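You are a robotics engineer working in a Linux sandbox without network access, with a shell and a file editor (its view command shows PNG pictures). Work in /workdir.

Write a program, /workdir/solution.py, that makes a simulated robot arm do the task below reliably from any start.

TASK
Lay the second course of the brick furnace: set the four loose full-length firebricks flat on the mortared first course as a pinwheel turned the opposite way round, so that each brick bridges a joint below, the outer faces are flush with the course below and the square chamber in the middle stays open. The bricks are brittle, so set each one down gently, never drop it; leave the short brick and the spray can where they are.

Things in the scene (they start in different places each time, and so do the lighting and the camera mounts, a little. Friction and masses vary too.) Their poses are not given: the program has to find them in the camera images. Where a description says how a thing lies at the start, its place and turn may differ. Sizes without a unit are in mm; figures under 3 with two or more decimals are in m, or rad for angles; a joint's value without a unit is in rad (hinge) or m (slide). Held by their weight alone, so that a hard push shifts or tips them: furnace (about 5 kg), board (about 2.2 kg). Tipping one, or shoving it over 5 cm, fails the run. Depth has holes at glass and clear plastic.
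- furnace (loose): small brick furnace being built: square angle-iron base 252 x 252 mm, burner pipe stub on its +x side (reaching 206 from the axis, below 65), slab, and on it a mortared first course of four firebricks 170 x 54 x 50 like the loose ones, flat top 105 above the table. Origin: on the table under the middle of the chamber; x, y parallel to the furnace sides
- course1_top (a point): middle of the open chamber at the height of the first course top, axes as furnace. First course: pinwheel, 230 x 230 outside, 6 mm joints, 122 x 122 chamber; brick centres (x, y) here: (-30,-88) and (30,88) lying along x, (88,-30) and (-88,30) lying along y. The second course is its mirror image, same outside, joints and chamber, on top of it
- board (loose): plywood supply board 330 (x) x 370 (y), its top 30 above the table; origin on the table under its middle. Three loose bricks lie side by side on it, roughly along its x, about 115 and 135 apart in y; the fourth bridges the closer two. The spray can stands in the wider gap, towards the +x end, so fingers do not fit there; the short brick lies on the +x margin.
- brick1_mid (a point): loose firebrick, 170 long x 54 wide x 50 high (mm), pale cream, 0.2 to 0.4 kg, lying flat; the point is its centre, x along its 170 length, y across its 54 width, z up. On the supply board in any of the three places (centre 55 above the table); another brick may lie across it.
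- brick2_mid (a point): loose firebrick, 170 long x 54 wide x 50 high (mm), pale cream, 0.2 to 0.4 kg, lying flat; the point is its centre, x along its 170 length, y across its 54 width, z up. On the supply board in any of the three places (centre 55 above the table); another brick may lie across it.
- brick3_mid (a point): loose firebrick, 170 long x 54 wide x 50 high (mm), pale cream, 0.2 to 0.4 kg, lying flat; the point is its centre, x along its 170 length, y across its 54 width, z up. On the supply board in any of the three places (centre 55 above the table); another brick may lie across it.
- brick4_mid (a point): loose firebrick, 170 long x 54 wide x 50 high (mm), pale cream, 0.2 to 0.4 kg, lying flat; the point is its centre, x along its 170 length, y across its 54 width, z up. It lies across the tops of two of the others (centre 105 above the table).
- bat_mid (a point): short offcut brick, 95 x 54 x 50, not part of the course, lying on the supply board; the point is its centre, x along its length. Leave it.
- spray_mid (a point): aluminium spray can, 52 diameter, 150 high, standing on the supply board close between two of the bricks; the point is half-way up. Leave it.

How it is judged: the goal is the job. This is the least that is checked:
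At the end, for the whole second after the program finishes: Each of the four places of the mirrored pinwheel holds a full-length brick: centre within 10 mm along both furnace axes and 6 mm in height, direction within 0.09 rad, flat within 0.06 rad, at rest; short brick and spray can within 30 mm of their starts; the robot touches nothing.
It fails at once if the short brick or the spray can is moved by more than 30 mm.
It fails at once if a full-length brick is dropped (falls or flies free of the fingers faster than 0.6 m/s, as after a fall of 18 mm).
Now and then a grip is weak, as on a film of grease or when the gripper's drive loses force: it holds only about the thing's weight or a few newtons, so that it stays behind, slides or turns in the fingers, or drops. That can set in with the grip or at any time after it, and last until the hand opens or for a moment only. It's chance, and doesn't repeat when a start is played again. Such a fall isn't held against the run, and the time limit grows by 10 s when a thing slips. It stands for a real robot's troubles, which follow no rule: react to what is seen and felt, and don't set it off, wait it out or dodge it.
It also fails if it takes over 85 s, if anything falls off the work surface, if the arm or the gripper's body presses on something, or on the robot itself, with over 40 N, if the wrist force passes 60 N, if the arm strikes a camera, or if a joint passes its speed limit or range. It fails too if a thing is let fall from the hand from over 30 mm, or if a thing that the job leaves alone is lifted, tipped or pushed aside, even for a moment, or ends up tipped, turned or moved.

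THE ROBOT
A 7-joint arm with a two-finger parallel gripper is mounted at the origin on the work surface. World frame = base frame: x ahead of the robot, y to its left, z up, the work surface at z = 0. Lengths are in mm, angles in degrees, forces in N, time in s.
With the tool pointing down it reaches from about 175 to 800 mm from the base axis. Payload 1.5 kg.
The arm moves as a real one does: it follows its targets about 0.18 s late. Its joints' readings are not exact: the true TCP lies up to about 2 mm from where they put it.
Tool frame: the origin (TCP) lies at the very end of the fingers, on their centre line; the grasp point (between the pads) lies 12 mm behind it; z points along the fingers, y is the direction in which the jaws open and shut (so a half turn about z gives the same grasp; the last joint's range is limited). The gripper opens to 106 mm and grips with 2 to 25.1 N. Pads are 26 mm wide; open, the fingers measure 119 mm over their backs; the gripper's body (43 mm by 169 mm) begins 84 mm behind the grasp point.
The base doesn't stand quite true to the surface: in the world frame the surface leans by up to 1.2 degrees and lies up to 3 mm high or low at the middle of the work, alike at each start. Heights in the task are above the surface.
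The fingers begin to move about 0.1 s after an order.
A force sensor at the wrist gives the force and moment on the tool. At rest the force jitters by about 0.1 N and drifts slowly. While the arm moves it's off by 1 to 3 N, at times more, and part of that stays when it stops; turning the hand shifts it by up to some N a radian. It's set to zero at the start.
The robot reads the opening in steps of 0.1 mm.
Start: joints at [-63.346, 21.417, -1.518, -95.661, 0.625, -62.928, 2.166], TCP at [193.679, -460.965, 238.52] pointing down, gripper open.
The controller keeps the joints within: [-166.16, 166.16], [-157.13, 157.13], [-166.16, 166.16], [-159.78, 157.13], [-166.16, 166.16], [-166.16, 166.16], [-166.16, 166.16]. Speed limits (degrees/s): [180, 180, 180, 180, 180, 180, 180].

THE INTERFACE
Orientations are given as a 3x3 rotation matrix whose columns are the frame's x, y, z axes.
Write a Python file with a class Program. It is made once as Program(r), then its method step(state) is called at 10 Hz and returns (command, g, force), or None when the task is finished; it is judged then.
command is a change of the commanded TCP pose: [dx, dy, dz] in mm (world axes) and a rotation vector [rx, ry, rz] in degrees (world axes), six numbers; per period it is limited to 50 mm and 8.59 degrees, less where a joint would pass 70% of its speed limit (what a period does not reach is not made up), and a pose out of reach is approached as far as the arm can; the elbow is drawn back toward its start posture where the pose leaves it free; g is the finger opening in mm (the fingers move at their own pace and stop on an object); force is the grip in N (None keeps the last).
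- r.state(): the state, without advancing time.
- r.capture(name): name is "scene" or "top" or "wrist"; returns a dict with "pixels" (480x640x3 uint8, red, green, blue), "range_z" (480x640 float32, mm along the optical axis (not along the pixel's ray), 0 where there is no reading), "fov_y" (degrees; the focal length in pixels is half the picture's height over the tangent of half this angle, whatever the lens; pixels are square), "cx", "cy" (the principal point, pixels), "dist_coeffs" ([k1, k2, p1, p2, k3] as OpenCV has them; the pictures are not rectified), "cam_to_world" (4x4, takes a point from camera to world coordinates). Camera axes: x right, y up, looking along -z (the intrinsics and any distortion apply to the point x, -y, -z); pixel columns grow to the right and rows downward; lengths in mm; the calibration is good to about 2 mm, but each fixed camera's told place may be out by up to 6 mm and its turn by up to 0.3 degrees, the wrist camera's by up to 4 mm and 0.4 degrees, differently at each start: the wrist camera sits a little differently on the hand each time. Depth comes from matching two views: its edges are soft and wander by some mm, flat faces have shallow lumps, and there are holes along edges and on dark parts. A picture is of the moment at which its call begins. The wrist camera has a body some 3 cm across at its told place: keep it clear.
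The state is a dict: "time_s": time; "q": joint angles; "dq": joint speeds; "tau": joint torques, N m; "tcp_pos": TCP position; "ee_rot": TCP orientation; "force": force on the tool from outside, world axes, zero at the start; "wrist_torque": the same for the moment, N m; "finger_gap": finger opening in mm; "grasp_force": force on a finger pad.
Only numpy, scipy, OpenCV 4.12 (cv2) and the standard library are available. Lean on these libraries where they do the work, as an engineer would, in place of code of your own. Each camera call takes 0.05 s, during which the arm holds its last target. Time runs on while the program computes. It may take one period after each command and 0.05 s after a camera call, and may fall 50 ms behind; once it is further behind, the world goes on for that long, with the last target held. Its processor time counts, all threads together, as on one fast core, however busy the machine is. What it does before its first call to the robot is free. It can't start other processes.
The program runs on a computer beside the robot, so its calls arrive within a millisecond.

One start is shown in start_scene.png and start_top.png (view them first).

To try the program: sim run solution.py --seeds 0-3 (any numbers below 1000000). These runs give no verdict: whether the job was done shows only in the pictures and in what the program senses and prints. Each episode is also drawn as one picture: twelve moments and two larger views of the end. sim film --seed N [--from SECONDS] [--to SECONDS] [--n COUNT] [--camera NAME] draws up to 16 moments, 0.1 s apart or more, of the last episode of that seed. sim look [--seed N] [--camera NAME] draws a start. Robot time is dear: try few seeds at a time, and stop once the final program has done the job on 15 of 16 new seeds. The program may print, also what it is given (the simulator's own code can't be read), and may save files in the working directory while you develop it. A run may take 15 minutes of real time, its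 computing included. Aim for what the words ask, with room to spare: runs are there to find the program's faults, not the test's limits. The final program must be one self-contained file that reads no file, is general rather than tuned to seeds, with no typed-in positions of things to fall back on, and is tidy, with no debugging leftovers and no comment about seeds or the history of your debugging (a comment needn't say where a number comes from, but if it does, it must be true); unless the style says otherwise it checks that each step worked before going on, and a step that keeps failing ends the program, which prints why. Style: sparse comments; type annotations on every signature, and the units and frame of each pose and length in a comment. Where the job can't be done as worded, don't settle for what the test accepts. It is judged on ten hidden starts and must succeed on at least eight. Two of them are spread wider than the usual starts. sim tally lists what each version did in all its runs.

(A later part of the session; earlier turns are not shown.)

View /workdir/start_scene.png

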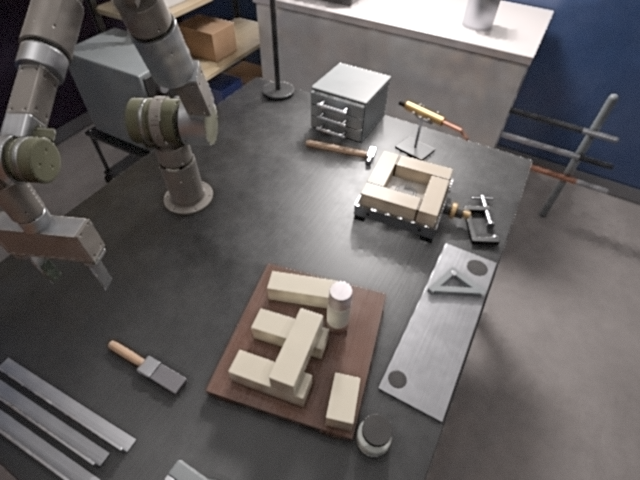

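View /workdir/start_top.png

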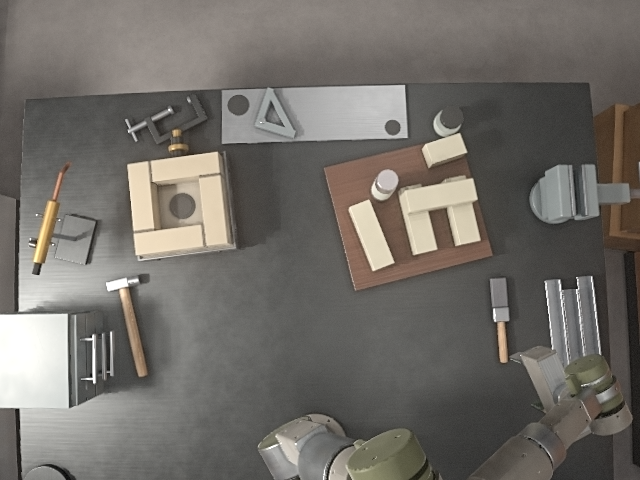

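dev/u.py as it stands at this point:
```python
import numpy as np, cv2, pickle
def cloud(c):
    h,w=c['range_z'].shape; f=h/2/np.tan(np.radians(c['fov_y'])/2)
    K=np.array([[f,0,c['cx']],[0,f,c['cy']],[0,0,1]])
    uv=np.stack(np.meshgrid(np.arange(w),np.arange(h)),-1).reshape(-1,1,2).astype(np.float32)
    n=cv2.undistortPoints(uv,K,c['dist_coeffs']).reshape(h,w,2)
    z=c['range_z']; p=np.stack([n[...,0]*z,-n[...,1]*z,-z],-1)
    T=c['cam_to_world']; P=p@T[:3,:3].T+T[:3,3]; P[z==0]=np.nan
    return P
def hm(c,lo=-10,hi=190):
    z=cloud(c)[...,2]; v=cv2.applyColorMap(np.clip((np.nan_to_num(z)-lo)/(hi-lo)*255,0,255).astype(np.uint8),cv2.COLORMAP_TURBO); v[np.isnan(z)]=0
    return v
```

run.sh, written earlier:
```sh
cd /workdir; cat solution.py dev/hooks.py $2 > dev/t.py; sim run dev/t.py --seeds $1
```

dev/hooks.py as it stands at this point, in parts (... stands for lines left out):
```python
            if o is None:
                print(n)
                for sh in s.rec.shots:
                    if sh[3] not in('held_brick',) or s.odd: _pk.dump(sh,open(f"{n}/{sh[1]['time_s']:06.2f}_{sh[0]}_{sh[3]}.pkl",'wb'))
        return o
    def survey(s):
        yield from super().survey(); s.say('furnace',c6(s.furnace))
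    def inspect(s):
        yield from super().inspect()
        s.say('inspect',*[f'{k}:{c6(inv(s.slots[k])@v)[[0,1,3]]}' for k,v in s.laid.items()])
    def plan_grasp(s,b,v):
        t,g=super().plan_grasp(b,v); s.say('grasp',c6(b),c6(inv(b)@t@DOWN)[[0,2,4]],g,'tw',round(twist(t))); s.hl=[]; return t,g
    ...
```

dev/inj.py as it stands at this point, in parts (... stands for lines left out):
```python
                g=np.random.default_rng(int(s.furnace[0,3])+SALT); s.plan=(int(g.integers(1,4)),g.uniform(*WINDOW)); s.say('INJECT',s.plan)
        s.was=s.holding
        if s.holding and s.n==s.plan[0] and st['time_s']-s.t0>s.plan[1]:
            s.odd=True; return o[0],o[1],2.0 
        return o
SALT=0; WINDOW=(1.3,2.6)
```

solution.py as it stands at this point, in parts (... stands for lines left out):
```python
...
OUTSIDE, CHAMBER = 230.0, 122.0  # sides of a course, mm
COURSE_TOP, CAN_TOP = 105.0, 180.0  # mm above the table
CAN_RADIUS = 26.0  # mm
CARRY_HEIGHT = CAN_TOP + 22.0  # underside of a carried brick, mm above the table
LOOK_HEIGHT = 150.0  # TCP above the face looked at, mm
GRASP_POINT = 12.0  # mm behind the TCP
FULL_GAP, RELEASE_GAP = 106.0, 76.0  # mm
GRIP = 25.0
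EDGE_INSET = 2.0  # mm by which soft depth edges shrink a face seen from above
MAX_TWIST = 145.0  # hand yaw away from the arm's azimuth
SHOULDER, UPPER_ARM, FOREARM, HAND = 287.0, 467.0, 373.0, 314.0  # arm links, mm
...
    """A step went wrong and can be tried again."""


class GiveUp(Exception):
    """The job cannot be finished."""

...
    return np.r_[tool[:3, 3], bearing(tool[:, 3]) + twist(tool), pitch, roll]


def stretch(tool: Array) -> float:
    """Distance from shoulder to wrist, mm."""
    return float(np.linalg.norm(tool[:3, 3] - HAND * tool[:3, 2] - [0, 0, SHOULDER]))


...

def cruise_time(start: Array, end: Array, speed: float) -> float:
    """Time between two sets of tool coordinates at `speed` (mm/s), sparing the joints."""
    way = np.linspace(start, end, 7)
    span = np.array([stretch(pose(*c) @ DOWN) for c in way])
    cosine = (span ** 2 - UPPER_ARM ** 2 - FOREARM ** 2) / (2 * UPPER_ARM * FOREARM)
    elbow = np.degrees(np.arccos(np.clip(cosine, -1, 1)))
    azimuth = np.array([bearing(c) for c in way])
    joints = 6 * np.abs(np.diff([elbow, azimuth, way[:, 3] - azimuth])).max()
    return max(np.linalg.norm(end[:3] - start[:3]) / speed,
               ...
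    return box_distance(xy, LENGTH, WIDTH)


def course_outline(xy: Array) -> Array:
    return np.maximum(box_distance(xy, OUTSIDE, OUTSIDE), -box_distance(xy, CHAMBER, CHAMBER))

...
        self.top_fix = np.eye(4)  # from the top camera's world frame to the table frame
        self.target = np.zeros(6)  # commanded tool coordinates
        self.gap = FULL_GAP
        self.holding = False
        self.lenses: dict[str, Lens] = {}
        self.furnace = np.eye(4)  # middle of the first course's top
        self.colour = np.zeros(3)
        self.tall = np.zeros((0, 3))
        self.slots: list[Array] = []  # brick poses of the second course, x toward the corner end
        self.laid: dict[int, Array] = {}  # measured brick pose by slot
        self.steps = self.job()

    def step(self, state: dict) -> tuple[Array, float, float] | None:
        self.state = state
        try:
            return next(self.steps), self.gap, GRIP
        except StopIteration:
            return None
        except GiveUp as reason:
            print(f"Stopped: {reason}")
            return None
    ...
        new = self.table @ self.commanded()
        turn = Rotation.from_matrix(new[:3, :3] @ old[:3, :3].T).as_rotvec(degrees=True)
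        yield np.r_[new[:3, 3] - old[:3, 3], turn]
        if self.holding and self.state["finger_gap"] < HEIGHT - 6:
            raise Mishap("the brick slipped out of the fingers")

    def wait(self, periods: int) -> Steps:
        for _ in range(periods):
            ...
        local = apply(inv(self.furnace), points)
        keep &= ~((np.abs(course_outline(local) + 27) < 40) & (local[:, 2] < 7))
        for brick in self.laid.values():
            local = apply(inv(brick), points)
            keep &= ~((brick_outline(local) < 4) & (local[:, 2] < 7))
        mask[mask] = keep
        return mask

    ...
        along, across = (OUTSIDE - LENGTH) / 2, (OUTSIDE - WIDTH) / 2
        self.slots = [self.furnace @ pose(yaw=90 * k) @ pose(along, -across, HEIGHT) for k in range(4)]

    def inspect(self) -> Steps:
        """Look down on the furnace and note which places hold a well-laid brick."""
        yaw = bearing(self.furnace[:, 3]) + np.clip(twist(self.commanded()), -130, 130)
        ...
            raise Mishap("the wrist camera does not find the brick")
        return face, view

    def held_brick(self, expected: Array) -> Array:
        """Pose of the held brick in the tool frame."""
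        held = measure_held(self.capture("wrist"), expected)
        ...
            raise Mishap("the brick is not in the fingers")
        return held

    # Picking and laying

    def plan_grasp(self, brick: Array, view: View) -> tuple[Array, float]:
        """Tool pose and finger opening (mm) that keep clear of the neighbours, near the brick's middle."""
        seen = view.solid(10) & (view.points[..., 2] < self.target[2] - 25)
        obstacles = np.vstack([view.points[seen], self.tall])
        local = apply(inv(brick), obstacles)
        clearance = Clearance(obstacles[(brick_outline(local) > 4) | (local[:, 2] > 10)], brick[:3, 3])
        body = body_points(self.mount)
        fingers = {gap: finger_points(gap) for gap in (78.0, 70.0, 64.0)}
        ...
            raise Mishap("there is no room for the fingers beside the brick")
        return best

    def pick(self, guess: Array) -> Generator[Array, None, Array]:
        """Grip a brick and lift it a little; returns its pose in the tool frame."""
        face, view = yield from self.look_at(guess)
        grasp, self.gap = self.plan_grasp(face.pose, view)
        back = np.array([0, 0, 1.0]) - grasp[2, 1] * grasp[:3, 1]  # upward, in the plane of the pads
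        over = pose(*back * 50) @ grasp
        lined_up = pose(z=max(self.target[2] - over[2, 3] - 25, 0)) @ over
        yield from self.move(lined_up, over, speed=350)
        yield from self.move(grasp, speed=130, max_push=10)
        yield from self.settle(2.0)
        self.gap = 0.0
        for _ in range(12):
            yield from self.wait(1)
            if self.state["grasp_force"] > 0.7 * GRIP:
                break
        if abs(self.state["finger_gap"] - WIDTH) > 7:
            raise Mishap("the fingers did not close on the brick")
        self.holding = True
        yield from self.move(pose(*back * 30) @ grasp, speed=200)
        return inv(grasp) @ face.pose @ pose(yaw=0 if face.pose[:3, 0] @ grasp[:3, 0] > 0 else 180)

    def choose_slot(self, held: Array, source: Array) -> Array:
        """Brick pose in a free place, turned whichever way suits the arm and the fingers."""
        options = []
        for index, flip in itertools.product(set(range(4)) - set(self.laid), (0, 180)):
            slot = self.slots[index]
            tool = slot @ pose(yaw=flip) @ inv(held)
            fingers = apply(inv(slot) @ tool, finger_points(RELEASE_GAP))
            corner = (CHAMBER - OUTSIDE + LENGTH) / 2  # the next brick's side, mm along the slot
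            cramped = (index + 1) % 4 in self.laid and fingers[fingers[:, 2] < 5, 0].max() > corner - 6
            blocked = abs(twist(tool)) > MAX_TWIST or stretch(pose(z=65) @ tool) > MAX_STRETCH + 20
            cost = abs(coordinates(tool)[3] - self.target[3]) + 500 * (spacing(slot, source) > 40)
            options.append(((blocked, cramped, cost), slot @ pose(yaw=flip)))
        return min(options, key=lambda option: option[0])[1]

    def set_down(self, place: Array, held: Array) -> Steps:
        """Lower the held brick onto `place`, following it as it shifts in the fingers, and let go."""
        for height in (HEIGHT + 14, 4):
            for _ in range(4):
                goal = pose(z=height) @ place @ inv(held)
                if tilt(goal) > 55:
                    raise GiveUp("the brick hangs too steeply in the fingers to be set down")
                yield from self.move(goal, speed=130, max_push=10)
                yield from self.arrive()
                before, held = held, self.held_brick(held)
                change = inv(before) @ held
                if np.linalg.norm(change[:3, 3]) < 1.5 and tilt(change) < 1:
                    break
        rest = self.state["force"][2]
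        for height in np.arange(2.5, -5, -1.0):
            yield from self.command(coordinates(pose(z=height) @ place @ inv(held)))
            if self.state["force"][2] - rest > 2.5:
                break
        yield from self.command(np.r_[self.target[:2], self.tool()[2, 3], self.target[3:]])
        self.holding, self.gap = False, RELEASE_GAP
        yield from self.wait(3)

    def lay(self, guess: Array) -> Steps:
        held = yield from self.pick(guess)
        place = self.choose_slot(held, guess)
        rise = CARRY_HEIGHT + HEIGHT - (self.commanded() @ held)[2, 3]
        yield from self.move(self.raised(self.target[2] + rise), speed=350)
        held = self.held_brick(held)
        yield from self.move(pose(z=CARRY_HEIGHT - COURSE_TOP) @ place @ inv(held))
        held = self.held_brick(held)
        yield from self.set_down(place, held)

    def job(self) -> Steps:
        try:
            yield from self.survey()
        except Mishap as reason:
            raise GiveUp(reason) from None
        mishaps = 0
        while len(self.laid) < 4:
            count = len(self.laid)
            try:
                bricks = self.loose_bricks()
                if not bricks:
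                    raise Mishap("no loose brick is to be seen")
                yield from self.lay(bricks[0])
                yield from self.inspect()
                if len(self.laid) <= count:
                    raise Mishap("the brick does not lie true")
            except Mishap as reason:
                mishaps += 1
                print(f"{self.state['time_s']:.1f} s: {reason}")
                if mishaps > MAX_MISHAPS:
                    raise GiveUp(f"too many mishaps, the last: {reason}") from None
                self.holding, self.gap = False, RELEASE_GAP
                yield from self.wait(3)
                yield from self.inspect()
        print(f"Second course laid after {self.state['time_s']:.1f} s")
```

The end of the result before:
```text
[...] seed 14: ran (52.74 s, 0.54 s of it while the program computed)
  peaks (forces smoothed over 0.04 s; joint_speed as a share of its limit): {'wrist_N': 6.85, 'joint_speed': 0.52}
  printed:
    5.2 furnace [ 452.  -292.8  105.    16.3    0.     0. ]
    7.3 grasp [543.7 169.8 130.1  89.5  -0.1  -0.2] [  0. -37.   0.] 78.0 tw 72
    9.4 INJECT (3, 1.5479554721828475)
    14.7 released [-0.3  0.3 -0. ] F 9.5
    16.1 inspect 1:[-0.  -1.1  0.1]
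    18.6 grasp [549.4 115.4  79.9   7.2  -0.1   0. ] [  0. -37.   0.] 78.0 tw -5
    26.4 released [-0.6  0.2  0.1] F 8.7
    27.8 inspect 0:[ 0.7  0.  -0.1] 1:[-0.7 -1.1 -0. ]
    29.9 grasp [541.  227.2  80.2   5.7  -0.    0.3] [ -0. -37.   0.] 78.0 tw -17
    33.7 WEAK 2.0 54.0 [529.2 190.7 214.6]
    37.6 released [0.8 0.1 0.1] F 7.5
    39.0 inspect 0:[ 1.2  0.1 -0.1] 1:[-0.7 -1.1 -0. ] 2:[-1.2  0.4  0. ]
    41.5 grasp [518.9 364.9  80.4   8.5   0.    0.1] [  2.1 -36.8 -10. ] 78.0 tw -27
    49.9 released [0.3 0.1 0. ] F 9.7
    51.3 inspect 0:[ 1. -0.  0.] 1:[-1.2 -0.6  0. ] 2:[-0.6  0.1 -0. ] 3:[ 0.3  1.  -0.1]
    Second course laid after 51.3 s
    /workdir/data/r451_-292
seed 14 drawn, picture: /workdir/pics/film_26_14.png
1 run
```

```bash
cd /workdir; python3 - <<'E'
import pickle,numpy as np
log,_=pickle.load(open('data/r529_-288/log.pkl','rb'))
np.set_printoptions(precision=0,suppress=True)
for l in log:
    if 61.6<l[0]['time_s']<63.5: print(l[0]['q'],l[0]['dq'])
s=open('solution.py').read()
s=s.replace("CARRY_HEIGHT = CAN_TOP + 22.0  # underside of a carried brick, mm above the table\n","HEADROOM = 20.0  # mm between a carried brick and the tallest thing below\n")
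s=s.replace("GRIP = 25.0\n","LIGHT_GRIP, FIRM_GRIP = 16.0, 25.0\n")
s=s.replace("return next(self.steps), self.gap, GRIP","return next(self.steps), self.gap, self.grip")
s=s.replace("""        self.holding = False
        self.lenses""","""        self.grip = LIGHT_GRIP
        self.held: Array | None = None  # brick pose in the tool frame
        self.lenses""")
s=s.replace("""        self.steps = self.job()""","""        self.strays = np.zeros((0, 3))  # points on whatever else lies on the first course
        self.ceiling = CAN_TOP  # height of the tallest thing the hand travels over, mm
        self.steps = self.job()""")
s=s.replace("""        if self.holding and self.state["finger_gap"] < HEIGHT - 6:
            raise Mishap("the brick slipped out of the fingers")
""","""        if self.held is not None:
            if self.state["finger_gap"] < HEIGHT - 6:
                self.held = None
                raise Mishap("the brick slipped out of the fingers")
            if self.state["grasp_force"] < 0.9 * LIGHT_GRIP:
                self.grip = FIRM_GRIP
""")
s=s.replace('''class GiveUp(''','''class LeftBehind(Mishap):
    """The brick still lies where it was picked at."""


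class GiveUp(''')
s=s.replace("""    way = np.linspace(start, end, 7)
    span = np.array([stretch(pose(*c) @ DOWN) for c in way])
""","""    way = np.linspace(start, end, 7)
    wrists = np.array([wrist(pose(*c) @ DOWN) for c in way])
    span = np.linalg.norm(wrists, axis=1)
""").replace("azimuth = np.array([bearing(c) for c in way])","azimuth = np.array([bearing(w) for w in wrists])")
s=s.replace('''def stretch(tool: Array) -> float:
    """Distance from shoulder to wrist, mm."""
    return float(np.linalg.norm(tool[:3, 3] - HAND * tool[:3, 2] - [0, 0, SHOULDER]))''','''def wrist(tool: Array) -> Array:
    """From the shoulder to the wrist, mm."""
    return tool[:3, 3] - HAND * tool[:3, 2] - [0, 0, SHOULDER]


def stretch(tool: Array) -> float:
    return float(np.linalg.norm(wrist(tool)))''')

a=s.index("    def inspect("); b=s.index("    # Picking and laying")
s=s[:a]+'''    def inspect(self) -> Generator[Array, None, View]:
        """Look down on the furnace and note which places hold a well-laid brick."""
        yaw = bearing(self.furnace[:, 3]) + np.clip(twist(self.commanded()), -130, 130)
        above = pose(*self.furnace[:2, 3], COURSE_TOP + HEIGHT + 205, yaw) @ pose(-8) @ DOWN
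        yield from self.move(self.raised(self.ceiling + 35), within_reach(above))
        self.gap = FULL_GAP
        yield from self.settle(2.5)
        view = self.wrist_view()
        limit = 4.5 if self.state["time_s"] < TIME_LIMIT - 12 else 8.0  # mm
        points = view.points[view.solid(10) & (view.points[..., 2] < self.target[2] - 25)]
        local = apply(inv(self.furnace), points)
        self.strays = points[(box_distance(local, OUTSIDE, OUTSIDE) < 10) & (local[:, 2] > 12)]
        self.ceiling = self.strays[:, 2].max(initial=CAN_TOP)
        self.laid = {}
        for index, slot in enumerate(self.slots):
            face = fit_brick(view, slot)
            if face is None:
                continue
            error = inv(slot) @ face.pose
            if (np.abs(error[:2, 3]).max() < limit and abs(bearing(error[:, 0])) < limit / 2
                    and abs(error[2, 3]) < 2.5 and tilt(error) < 2):
                self.laid[index] = face.pose
                self.strays = self.strays[apart_from(face.pose, self.strays, 6)]
        return view

    def loose_bricks(self, close_up: View | None) -> Generator[Array, None, list[Array]]:
        """Bricks still to lay: first any that lie on the furnace, then from the top down."""
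        bricks = find_bricks(close_up, self.loose_pixels(close_up)) if close_up and len(self.strays) > 100 else []
        for swing in (None, 50, -50):
            if bricks:
                break
            if swing is not None:
                aside = pose(yaw=bearing(self.furnace[:, 3]) + swing) @ pose(330, 0, 380) @ DOWN
                yield from self.move(aside)
                yield from self.settle(5.0)
            for name in ("top", "scene"):
                if not bricks:
                    view = self.capture(name).moved(self.top_fix)
                    bricks = find_bricks(view, self.loose_pixels(view))
        return sorted(bricks, key=lambda b: (spacing(b, self.furnace) > OUTSIDE * 0.8,
                                             -round((b[2, 3] - 5) / 25), spacing(b, self.furnace)))

    def look_at(self, guess: Array) -> Generator[Array, None, tuple[Array, View]]:
        """Hover over a roughly known brick and measure its pose."""
        height = max(guess[2, 3] + LOOK_HEIGHT, self.ceiling + 45)
        options = [within_reach(pose(*guess[:2, 3], height, bearing(guess[:, 0]) + turn) @ DOWN)
                   for turn in (0, 180)]
        above = min(options, key=lambda t: (abs(twist(t)) > MAX_TWIST - 5, abs(coordinates(t)[3] - self.target[3])))
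        if self.target[2] < self.ceiling + 35:
            yield from self.move(self.raised(self.ceiling + 35))
        self.gap = FULL_GAP
        yield from self.move(above)
        yield from self.arrive()
        view = self.wrist_view()
        face = fit_brick(view, guess)
        if face is None:
            nearby = sorted(find_bricks(view, self.loose_pixels(view)), key=lambda b: spacing(b, guess))
            face = fit_brick(view, nearby[0]) if nearby else None
        if face is None or face.seen < 0.75:
            raise Mishap("the wrist camera does not find the brick")
        return face.pose, view

    def track_held(self) -> Array:
        """Measure the held brick anew; returns how it has moved, in its own frame."""
        before, self.held = self.held, measure_held(self.capture("wrist"), self.held)
        if self.held is None:
            raise Mishap("the brick is not in the fingers")
        change = inv(before) @ self.held
        if abs(change[2, 3]) > 3 or tilt(change) > 2:
            self.grip = FIRM_GRIP
        return change

'''+s[b:]
s=s.replace('''def course_outline(''','''def apart_from(brick: Array, points: Array, margin: float) -> Array:
    """Which points lie beside or above the brick by more than `margin` mm."""
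    local = apply(inv(brick), points)
    return (brick_outline(local) > margin) | (local[:, 2] > margin + 4)


def course_outline(''')
s=s.replace("""            local = apply(inv(brick), points)
            keep &= ~((brick_outline(local) < 4) & (local[:, 2] < 7))
""","""            keep &= apart_from(brick, points, 4)
""")
s=s.replace("""        local = apply(inv(brick), obstacles)
        clearance = Clearance(obstacles[(brick_outline(local) > 4) | (local[:, 2] > 10)], brick[:3, 3])""","""        clearance = Clearance(obstacles[apart_from(brick, obstacles, 4)], brick[:3, 3])""")
a=s.index("    def pick(")
s=s[:a]+'''    def pick(self, guess: Array) -> Generator[Array, None, Array]:
        """Grip a brick, lift it a little and check that it came along; returns where it lay."""
        brick, view = yield from self.look_at(guess)
        grasp, self.gap = self.plan_grasp(brick, view)
        brick = brick @ pose(yaw=0 if brick[:3, 0] @ grasp[:3, 0] > 0 else 180)
        back = np.array([0, 0, 1.0]) - grasp[2, 1] * grasp[:3, 1]  # upward, in the plane of the pads
        over = pose(*back * 50) @ grasp
        lined_up = pose(z=max(self.target[2] - over[2, 3] - 25, 0)) @ over
        yield from self.move(lined_up, over, speed=350)
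        yield from self.move(grasp, speed=120, max_push=10)
        yield from self.settle(2.0)
        self.gap, self.grip = 0.0, LIGHT_GRIP if spacing(grasp, brick) < 20 else FIRM_GRIP
        for _ in range(8):
            yield from self.wait(1)
            if self.state["grasp_force"] > 0.7 * self.grip:
                break
        if abs(self.state["finger_gap"] - WIDTH) > 7:
            raise Mishap("the fingers did not close on the brick")
        self.held = inv(grasp) @ brick
        yield from self.move(pose(*back * 18) @ grasp, speed=120)
        yield from self.wait(1)
        change = self.track_held()
        if change[2, 3] < -4 or tilt(change) > 6 or self.state["grasp_force"] < 0.9 * LIGHT_GRIP:
            yield from self.set_down(brick, (4,))
            raise LeftBehind("the grip is too weak to lift the brick")
        return brick

    def choose_slot(self, source: Array) -> Array:
        """Brick pose in a free place, turned whichever way suits the arm and the fingers."""
        strays = self.strays[apart_from(source, self.strays, 8)]
        corner = (CHAMBER - OUTSIDE + LENGTH) / 2  # the next brick's side, mm along a slot
        options = []
        for index, flip in itertools.product(set(range(4)) - set(self.laid), (0, 180)):
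            slot = self.slots[index]
            tool = slot @ pose(yaw=flip) @ inv(self.held)
            if (np.sum(brick_outline(apply(inv(slot), strays)) < 1) > 25 or abs(twist(tool)) > MAX_TWIST + 5
                    or stretch(pose(z=HEIGHT + 14) @ tool) > MAX_STRETCH + 30):
                continue
            fingers = apply(inv(slot) @ tool, finger_points(RELEASE_GAP))
            cramped = (index + 1) % 4 in self.laid and fingers[fingers[:, 2] < 5, 0].max() > corner - 6
            turn = abs(coordinates(tool)[3] - self.target[3])
            options.append(((cramped, spacing(slot, source) > 40, turn), slot @ pose(yaw=flip)))
        if not options:
            raise Mishap("no free place on the furnace can be reached")
        return min(options, key=lambda option: option[0])[1]

    def release(self) -> Steps:
        self.held, self.gap = None, min(self.state["finger_gap"], WIDTH) + RELEASE_GAP - WIDTH
        yield from self.wait(3)

    def is_resting(self, place: Array) -> bool:
        error = inv(place) @ self.tool() @ self.held
        return error[2, 3] < 1 and tilt(error) < 3

    def approach(self, place: Array, height: float) -> Steps:
        """Bring the held brick to `height` mm over `place`, following it as it shifts in the fingers."""
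        for _ in range(4):
            goal = pose(z=height) @ place @ inv(self.held)
            if tilt(goal) > 55:
                raise GiveUp("the brick hangs too steeply in the fingers to be set down")
            try:
                yield from self.move(goal, speed=130, max_push=10)
            except Mishap:
                if self.held is None:
                    raise
            yield from self.arrive()
            self.track_held()
            error = inv(place) @ self.tool() @ self.held
            if self.is_resting(place) or (np.linalg.norm(error[:2, 3]) < 2.5 and tilt(error) < 1.5
                                          and error[2, 3] < height + 2):
                return
        raise Mishap("the brick cannot be brought to its place")

    def set_down(self, place: Array, heights: tuple[float, ...]) -> Steps:
        """Lower the held brick onto `place` by way of `heights` (mm) until it is felt to rest."""
        for height in heights:
            if not self.is_resting(place):
                yield from self.approach(place, height)
        if not self.is_resting(place):
            hanging = self.state["force"][2]
            start = (inv(place) @ self.commanded() @ self.held)[2, 3]
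            for height in np.arange(start - 1.5, -5, -0.75):
                yield from self.command(coordinates(pose(z=height) @ place @ inv(self.held)))
                if self.state["force"][2] - hanging > (1.3 if height < 0 else 3.0):
                    break
        yield from self.command(np.r_[self.target[:2], self.tool()[2, 3], self.target[3:]])
        yield from self.release()

    def deliver(self, place: Array) -> Steps:
        """Carry the held brick over everything in the way and set it down at `place`."""
        brick = self.commanded() @ self.held
        top = self.ceiling + HEADROOM + HEIGHT
        if spacing(brick, place) < 25:
            top = place[2, 3] + HEIGHT + 14
        sag = LENGTH / 2 * abs(brick[2, 0])
        yield from self.move(pose(z=max(top + sag - brick[2, 3], 0)) @ self.commanded(), speed=350)
        self.track_held()
        yield from self.move(pose(z=top - place[2, 3]) @ place @ inv(self.held))
        self.track_held()
        yield from self.set_down(place, (min(top - place[2, 3], HEIGHT + 14), 4))

    def lay(self, guess: Array) -> Steps:
        for attempt in itertools.count(1):
            try:
                source = yield from self.pick(guess)
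                break
            except LeftBehind as reason:
                print(f"{self.state['time_s']:.1f} s: {reason}")
                if attempt == 4:
                    raise GiveUp(f"{reason}, time after time") from None
        try:
            yield from self.deliver(self.choose_slot(source))
        except Mishap:
            if self.held is not None:
                yield from self.deliver(source)
            raise

    def job(self) -> Steps:
        try:
            yield from self.survey()
        except Mishap as reason:
            raise GiveUp(reason) from None
        close_up, mishaps, skip = None, 0, 0
        while len(self.laid) < 4:
            count, trouble = len(self.laid), None
            try:
                bricks = yield from self.loose_bricks(close_up)
                if not bricks:
                    raise GiveUp("no loose brick is to be seen lying so that it can be gripped")
                yield from self.lay(bricks[skip % len(bricks)])
            except Mishap as reason:
                trouble = str(reason)
                if self.held is not None:
                    raise GiveUp(f"{reason}, and the brick is still in the hand") from None
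                if self.gap < WIDTH:
                    self.gap = RELEASE_GAP
                    yield from self.wait(4)
            close_up = yield from self.inspect()
            skip = 0 if len(self.laid) > count else skip + 1
            if len(self.laid) <= count:
                mishaps += 1
                print(f"{self.state['time_s']:.1f} s: {trouble or 'the brick does not lie true'}")
                if mishaps > MAX_MISHAPS:
                    raise GiveUp("too many steps went wrong")
        print(f"Second course laid after {self.state['time_s']:.1f} s")
'''
s=s.replace("except GiveUp as reason:","except (GiveUp, Mishap) as reason:")
s=s.replace("""        try:
            yield from self.survey()
        except Mishap as reason:
            raise GiveUp(reason) from None
""","""        yield from self.survey()
""")
s=s.replace("""        self.held, self.gap = None, min(self.state["finger_gap"], WIDTH) + RELEASE_GAP - WIDTH""","""        self.held, self.gap = None, self.opening""")
s=s.replace("        self.grip = LIGHT_GRIP\n        self.held","        self.opening = RELEASE_GAP  # finger opening that fits where the brick is let go, mm\n        self.grip = LIGHT_GRIP\n        self.held")
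s=s.replace("""        grasp, self.gap = self.plan_grasp(brick, view)
""","""        grasp, self.opening = self.plan_grasp(brick, view)
        self.gap = self.opening
""")
s=s.replace("""                if self.gap < WIDTH:
                    self.gap = RELEASE_GAP
                    yield from self.wait(4)
""","""                yield from self.release()
""")
s=s.replace("finger_points(RELEASE_GAP)","finger_points(self.opening)").replace("FULL_GAP, RELEASE_GAP = 106.0, 76.0  # mm","FULL_GAP = 106.0  # mm").replace("self.opening = RELEASE_GAP  # finger opening that fits where the brick is let go, mm","self.opening = FULL_GAP  # finger opening that fits beside the current brick, mm")
open('solution.py','w').write(s)

s=open('dev/hooks.py').read()
s=s.replace("s.holding","(s.held is not None)").replace("<24","<15.5").replace("'held_brick'","'track_held'")
s=s.replace("""        yield from super().inspect()
""","""        v=yield from super().inspect()
""").replace("for k,v in s.laid.items()])","for k,v in s.laid.items()],'strays',len(s.strays)); return v")
a=s.index("    def held_brick")
s=s[:a]+'''    def track_held(s):
        h=super().track_held(); d=c6(h)[[0,2,4]]; s.hl.append(d)
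        if np.abs(d).max()>2: s.say('SHIFT',d); s.odd=True
        return h
    def set_down(s,p,h):
        o=yield from super().set_down(p,h)
        f=[l[0]['force'][2] for l in s.log[-12:]]
        s.say('released',np.sum(s.hl,0),'F',round(max(f)-f[0],1)); return o
'''
open('dev/hooks.py','w').write(s)
s=open('dev/inj.py').read()
s=s.replace("s.holding","(s.held is not None)").replace("s.odd=True; return o[0],o[1],2.0 ","s.odd=True; return o[0],58.0,2.0").replace("WINDOW=(1.3,2.6)","WINDOW=(1.6,3.4)")
open('dev/inj.py','w').write(s)
E
rm -r data/r*; sh dev/run.sh 15-16 dev/inj.py
```

```text
[ 46.  37.  -3. -80. -18. -52.  60.] [-17. -29.  -1. -50.   6.  36. -48.]
[ 43.  33.  -3. -86. -17. -48.  54.] [-28. -37.   0. -60.   9.  40. -68.]
[ 40.  30.  -3. -92. -16. -44.  46.] [-40. -39.   6. -60.  15.  39. -84.]
[ 35.  26.  -2. -98. -14. -40.  37.] [ -50.  -37.   13.  -54.   23.   33. -100.]
[  30.   22.   -0. -103.  -11.  -38.   27.] [ -61.  -34.   18.  -45.   32.   23. -113.]
[  23.   19.    2. -107.   -7.  -36.   15.] [ -68.  -29.   22.  -35.   39.   13. -121.]
[  16.   17.    4. -110.   -3.  -35.    3.] [ -70.  -22.   22.  -24.   44.    3. -124.]
[   9.   15.    6. -111.    1.  -35.  -10.] [ -69.  -16.   19.  -15.   45.   -7. -125.]
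[   3.   13.    8. -113.    6.  -36.  -23.] [ -67.  -10.   14.   -7.   44.  -16. -126.]
[  -4.   13.    9. -113.   10.  -38.  -35.] [ -66.   -5.    9.    0.   39.  -24. -126.]
[ -11.   12.   10. -113.   13.  -41.  -48.] [ -65.    2.    3.    6.   32.  -33. -125.]
[ -17.   13.   10. -111.   16.  -44.  -60.] [ -61.    8.   -1.   17.   21.  -37. -120.]
[ -23.   14.   10. -110.   18.  -48.  -71.] [ -56.   14.   -3.   23.   11.  -42. -109.]
[ -28.   16.   10. -107.   18.  -52.  -82.] [-52.  19.  -2.  30.   1. -43. -98.]
[ -33.   18.   10. -104.   18.  -57.  -91.] [-48.  23.   0.  34.  -7. -42. -86.]
[ -38.   20.   10. -100.   17.  -61.  -99.] [-41.  24.   1.  36. -12. -37. -70.]
[ -41.   22.   10.  -97.   16.  -64. -105.] [-30.  20.   3.  30. -11. -29. -51.]
[ -44.   24.   10.  -94.   15.  -67. -109.] [-18.  13.   2.  20.  -8. -18. -31.]
[ -45.   25.   10.  -92.   14.  -69. -112.] [ -4.   4.   1.   6.  -1.  -6. -10.]
seed 15: stopped at 95.01 s: out of time (95.01 s, 1.02 s of it while the program computed)
  peaks (forces smoothed over 0.04 s; joint_speed as a share of its limit): {'wrist_N': 15.87, 'joint_speed': 0.53}
  printed:
    5.8 furnace [536.3 140.8 105.   68.9   0.    0. ]
    8.5 grasp [ 489.5 -359.6  130.6   71.9   -0.1   -0.1] [  0. -37.   0.] 78.0 tw 108
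    10.6 INJECT (3, 1.7775398451548463)
    16.2 released [0.6 0.4 0. ] F 7.4
    17.6 inspect 0:[-0.5 -0.7  0. ] strays 0
    19.5 grasp [ 570.1 -210.4   80.4    0.4   -0.1    0. ] [  4.1 -36.3 -20. ] 78.0 tw 20
    27.4 released [0.  0.6 0. ] F 7.5
    28.8 inspect 0:[-0.8  0.2  0. ] 1:[-0.5 -0.5 -0.1] strays 0
    30.9 grasp [ 526.1 -322.6   80.7  157.3    0.1   -0.2] [ -0. -37.   0.] 78.0 tw 9
    34.8 WEAK 2.0 54.0 [ 529.8 -209.1  213. ]
    36.9 inspect 0:[-0.8 -0.4 -0.2] 1:[-0.9 -0.5 -0. ] strays 0
    36.9 s: the brick is not in the fingers
    39.1 grasp [ 485.4 -422.1   80.7  156.     0.1    0. ] [ -0. -37.   0.] 78.0 tw 17
    41.5 WEAK 9.9 54.0 [ 484.8 -422.3   44.5]
    41.7 SHIFT [  0.9 -13.   -0.1]
    42.1 released [  0.9 -13.   -0.1] F 1.7
    42.1 s: the grip is too weak to lift the brick
    43.5 grasp [ 485.1 -422.6   80.8  156.     0.1    0.1] [ -0. -37.   0.] 78.0 tw 17
    51.2 released [0.2 0.6 0. ] F 5.8
    52.6 inspect 0:[-0.7 -0.4 -0.2] 1:[-0.9 -0.6 -0. ] 3:[ 0.  -0.5  0.2] strays 0
    54.1 grasp [572.  -45.1  54.4 161.8   0.   -0.1] [-42.9 -36.8  10. ] 78.0 tw -13
    56.9 SHIFT [2.3 6.3 7.4]
    57.6 SHIFT [2.6 6.2 8. ]
    59.2 released [ 6.2 11.7 13.7] F 6.5
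    59.2 s: the grip is too weak to lift the brick
    60.8 grasp [570.9 -46.6  54.4 161.8   0.1  -0.1] [-42.9 -36.8  10. ] 78.0 tw -13
    63.6 SHIFT [2.2 6.  7. ]
    64.3 SHIFT [2.7 6.8 8.8]
    66.1 released [ 6.7 12.3 14.5] F 8.0
    66.1 s: the grip is too weak to lift the brick
    67.7 grasp [570.3 -47.9  54.4 162.    0.1  -0.1] [-45. -30.   0.] 70.0 tw -12
    75.3 SHIFT [1.  2.1 2.9]
    75.8 SHIFT [0.9 2.1 2.7]
    76.4 SHIFT [0.9 2.2 2.7]
    77.0 SHIFT [0.9 2.1 2.7]
    77.6 SHIFT [-2.2 -2.1 -2.9]
    83.0 released [2.5 7.1 8.3] F 9.8
    85.2 inspect 0:[-0.5 -0.5 -0.2] 1:[-0.9 -0.5 -0. ] strays 4195
    85.2 s: the brick cannot be brought to its place
    87.3 grasp [570.6 -47.9  54.4 162.1   0.   -0.2] [-45. -30.   0.] 70.0 tw -12
    93.4 released [0.7 0.1 0.2] F 6.8
seed 16: ran (69.55 s, 1.5 s of it while the program computed)
  peaks (forces smoothed over 0.04 s; joint_speed as a share of its limit): {'wrist_N': 6.25, 'joint_speed': 0.49}
  printed:
    5.5 furnace [ 586.1 -224.7  105.    83.     0.     0. ]
    7.3 grasp [458.1  72.  129.3 107.3   0.1   0.2] [  0. -37.   0.] 78.0 tw 98
    9.4 INJECT (3, 2.5619100271807067)
    14.7 released [-0.8 -0.  -0.1] F 6.0
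    16.1 inspect 0:[ 1.3  0.1 -0.1] strays 0
    18.1 grasp [483.8  19.3  79.5  16.8   0.    0.1] [ -0. -37.   0.] 78.0 tw 15
    25.3 released [-1.1 -0.3 -0. ] F 9.6
    26.7 inspect 0:[ 1.7  0.2 -0. ] 1:[-2.  -0.8 -0.1] strays 0
    28.7 grasp [439.4 131.8  79.4  22.4   0.    0.3] [  0. -37.   0.] 78.0 tw 6
    33.5 WEAK 2.0 54.0 [ 589.5 -275.2  209.5]
    33.6 SHIFT [ -0.2 -46.1  -4.3]
    35.8 inspect 0:[ 1.5 -0.3  0.4] 1:[-2.  -0.6 -0.1] strays 0
    35.8 s: the brick is not in the fingers
    37.9 grasp [376.1 247.4  79.4  20.4   0.    0.1] [  2.1 -36.8 -10. ] 78.0 tw -13
    46.4 released [-0.8 -0.3 -0.1] F 6.0
    47.8 inspect 0:[ 1.5 -0.3  0.4] 1:[-1.9 -0.7 -0.1] 3:[ 1.5  1.2 -0.3] strays 0
    52.2 inspect 0:[ 1.5 -0.3  0.4] 1:[-2.  -0.7  0. ] 3:[ 1.5  1.3 -0.2] strays 0
    52.2 s: there is no room for the fingers beside the brick
    55.4 inspect 0:[ 1.5 -0.3  0.4] 1:[-1.9 -0.7 -0.1] 3:[ 1.5  1.2 -0.2] strays 0
    55.4 s: there is no room for the fingers beside the brick
    58.6 inspect 0:[ 1.5 -0.3  0.5] 1:[-2.  -0.5 -0. ] 3:[ 1.5  1.2 -0.3] strays 0
    58.6 s: there is no room for the fingers beside the brick
    61.8 inspect 0:[ 1.5 -0.3  0.4] 1:[-1.9 -0.6 -0. ] 3:[ 1.5  1.2 -0.2] strays 0
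    61.8 s: there is no room for the fingers beside the brick
    64.9 inspect 0:[ 1.5 -0.3  0.4] 1:[-2.  -0.6 -0. ] 3:[ 1.5  1.2 -0.2] strays 0
    64.9 s: there is no room for the fingers beside the brick
    68.0 inspect 0:[ 1.5 -0.3  0.4] 1:[-1.9 -0.6 -0. ] 3:[ 1.5  1.2 -0.2] strays 0
    68.0 s: there is no room for the fingers beside the brick
    Stopped: too many steps went wrong
    /workdir/data/r586_-224
seed 15 drawn, picture: /workdir/pics/film_28_15.png
seed 16 drawn, picture: /workdir/pics/film_28_16.png
2 run
```

View /workdir/pics/film_28_15.png

View /workdir/pics/film_28_16.png

```bash
cd /workdir; sim film --seed 15 --from 34.5 --to 54.2 --n 9 --camera top; cd dev; python3 - <<'E'
from u import *
import glob
fs=sorted(glob.glob('/workdir/data/r586*/*look*'))[4:5]+sorted(glob.glob('/workdir/data/r586*/*top_loose*'))[4:5]
D=[pickle.load(open(f,'rb'))[2] for f in fs]
cv2.imwrite('/workdir/a.png',np.vstack([np.hstack([d['pixels'][...,::-1] for d in D]),np.hstack([hm(d) for d in D])]))
E
```

View /workdir/a.png

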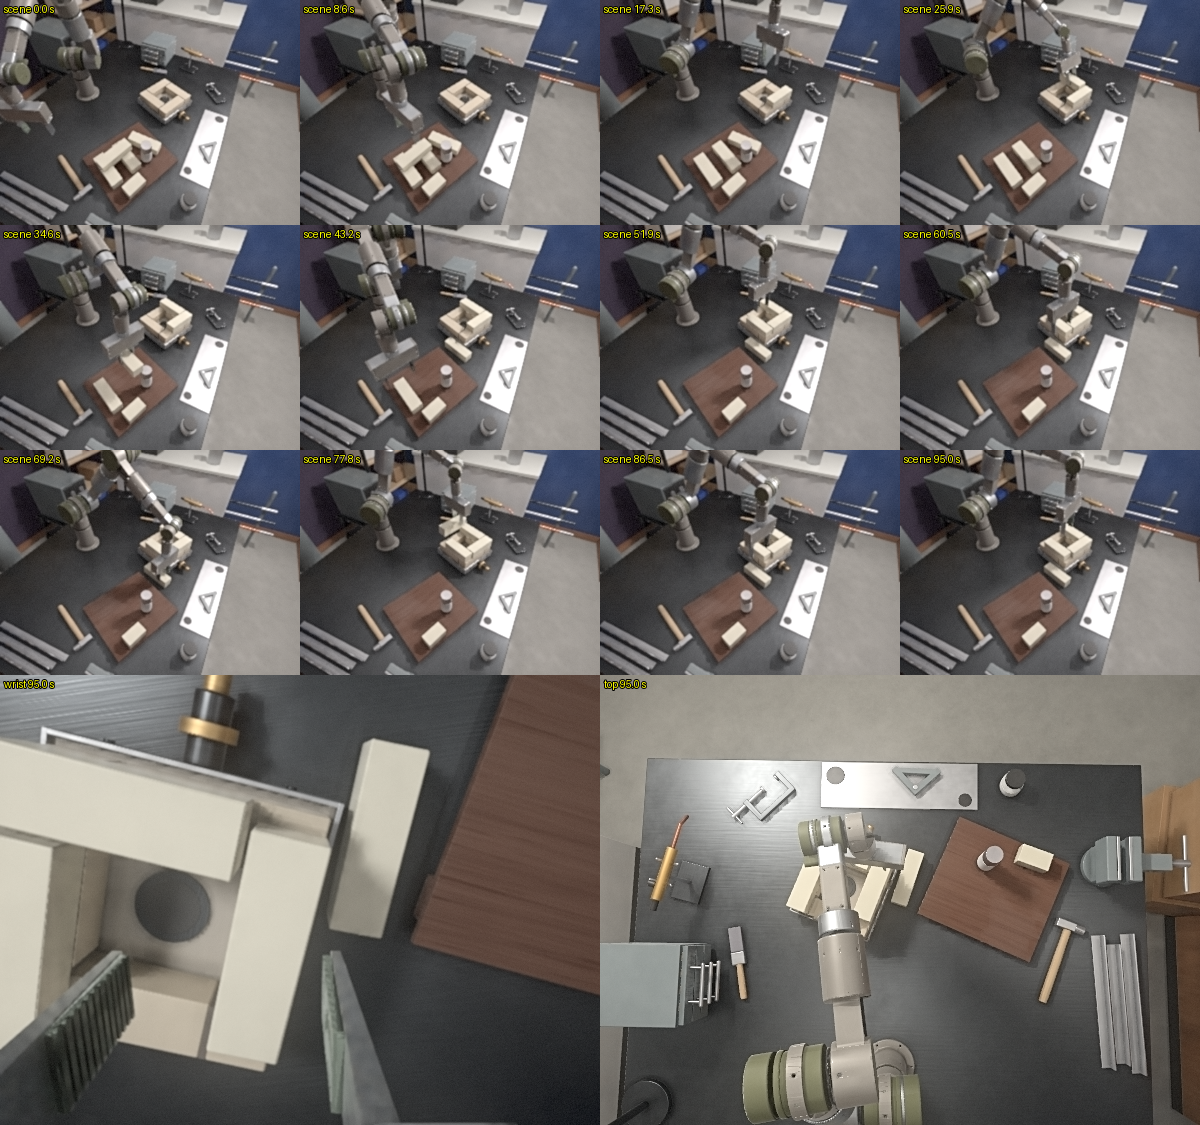

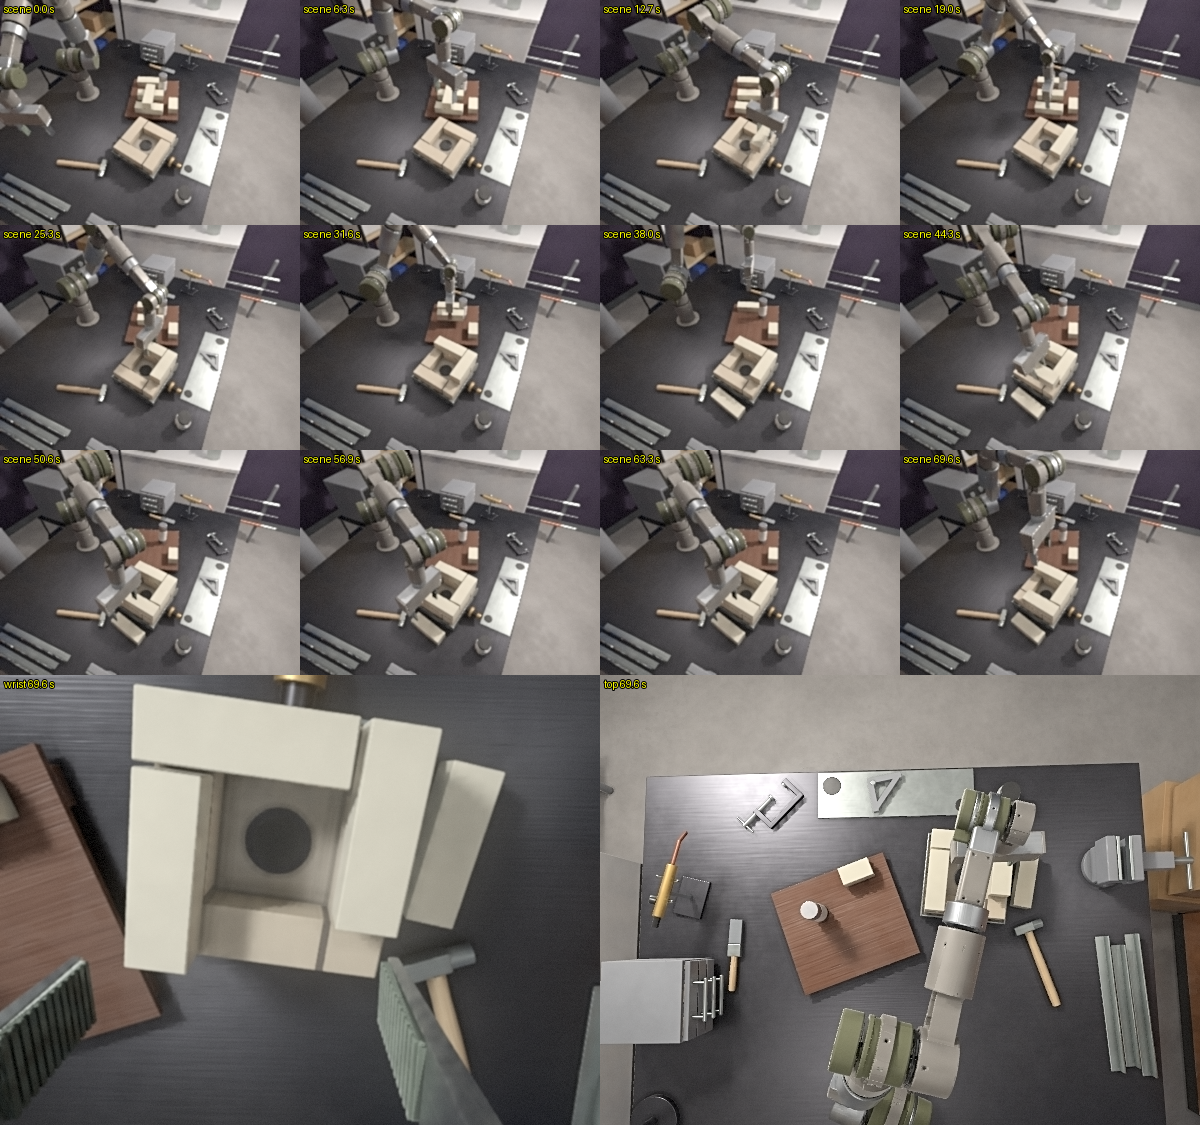

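```text
picture: /workdir/pics/part_1_15.png
```

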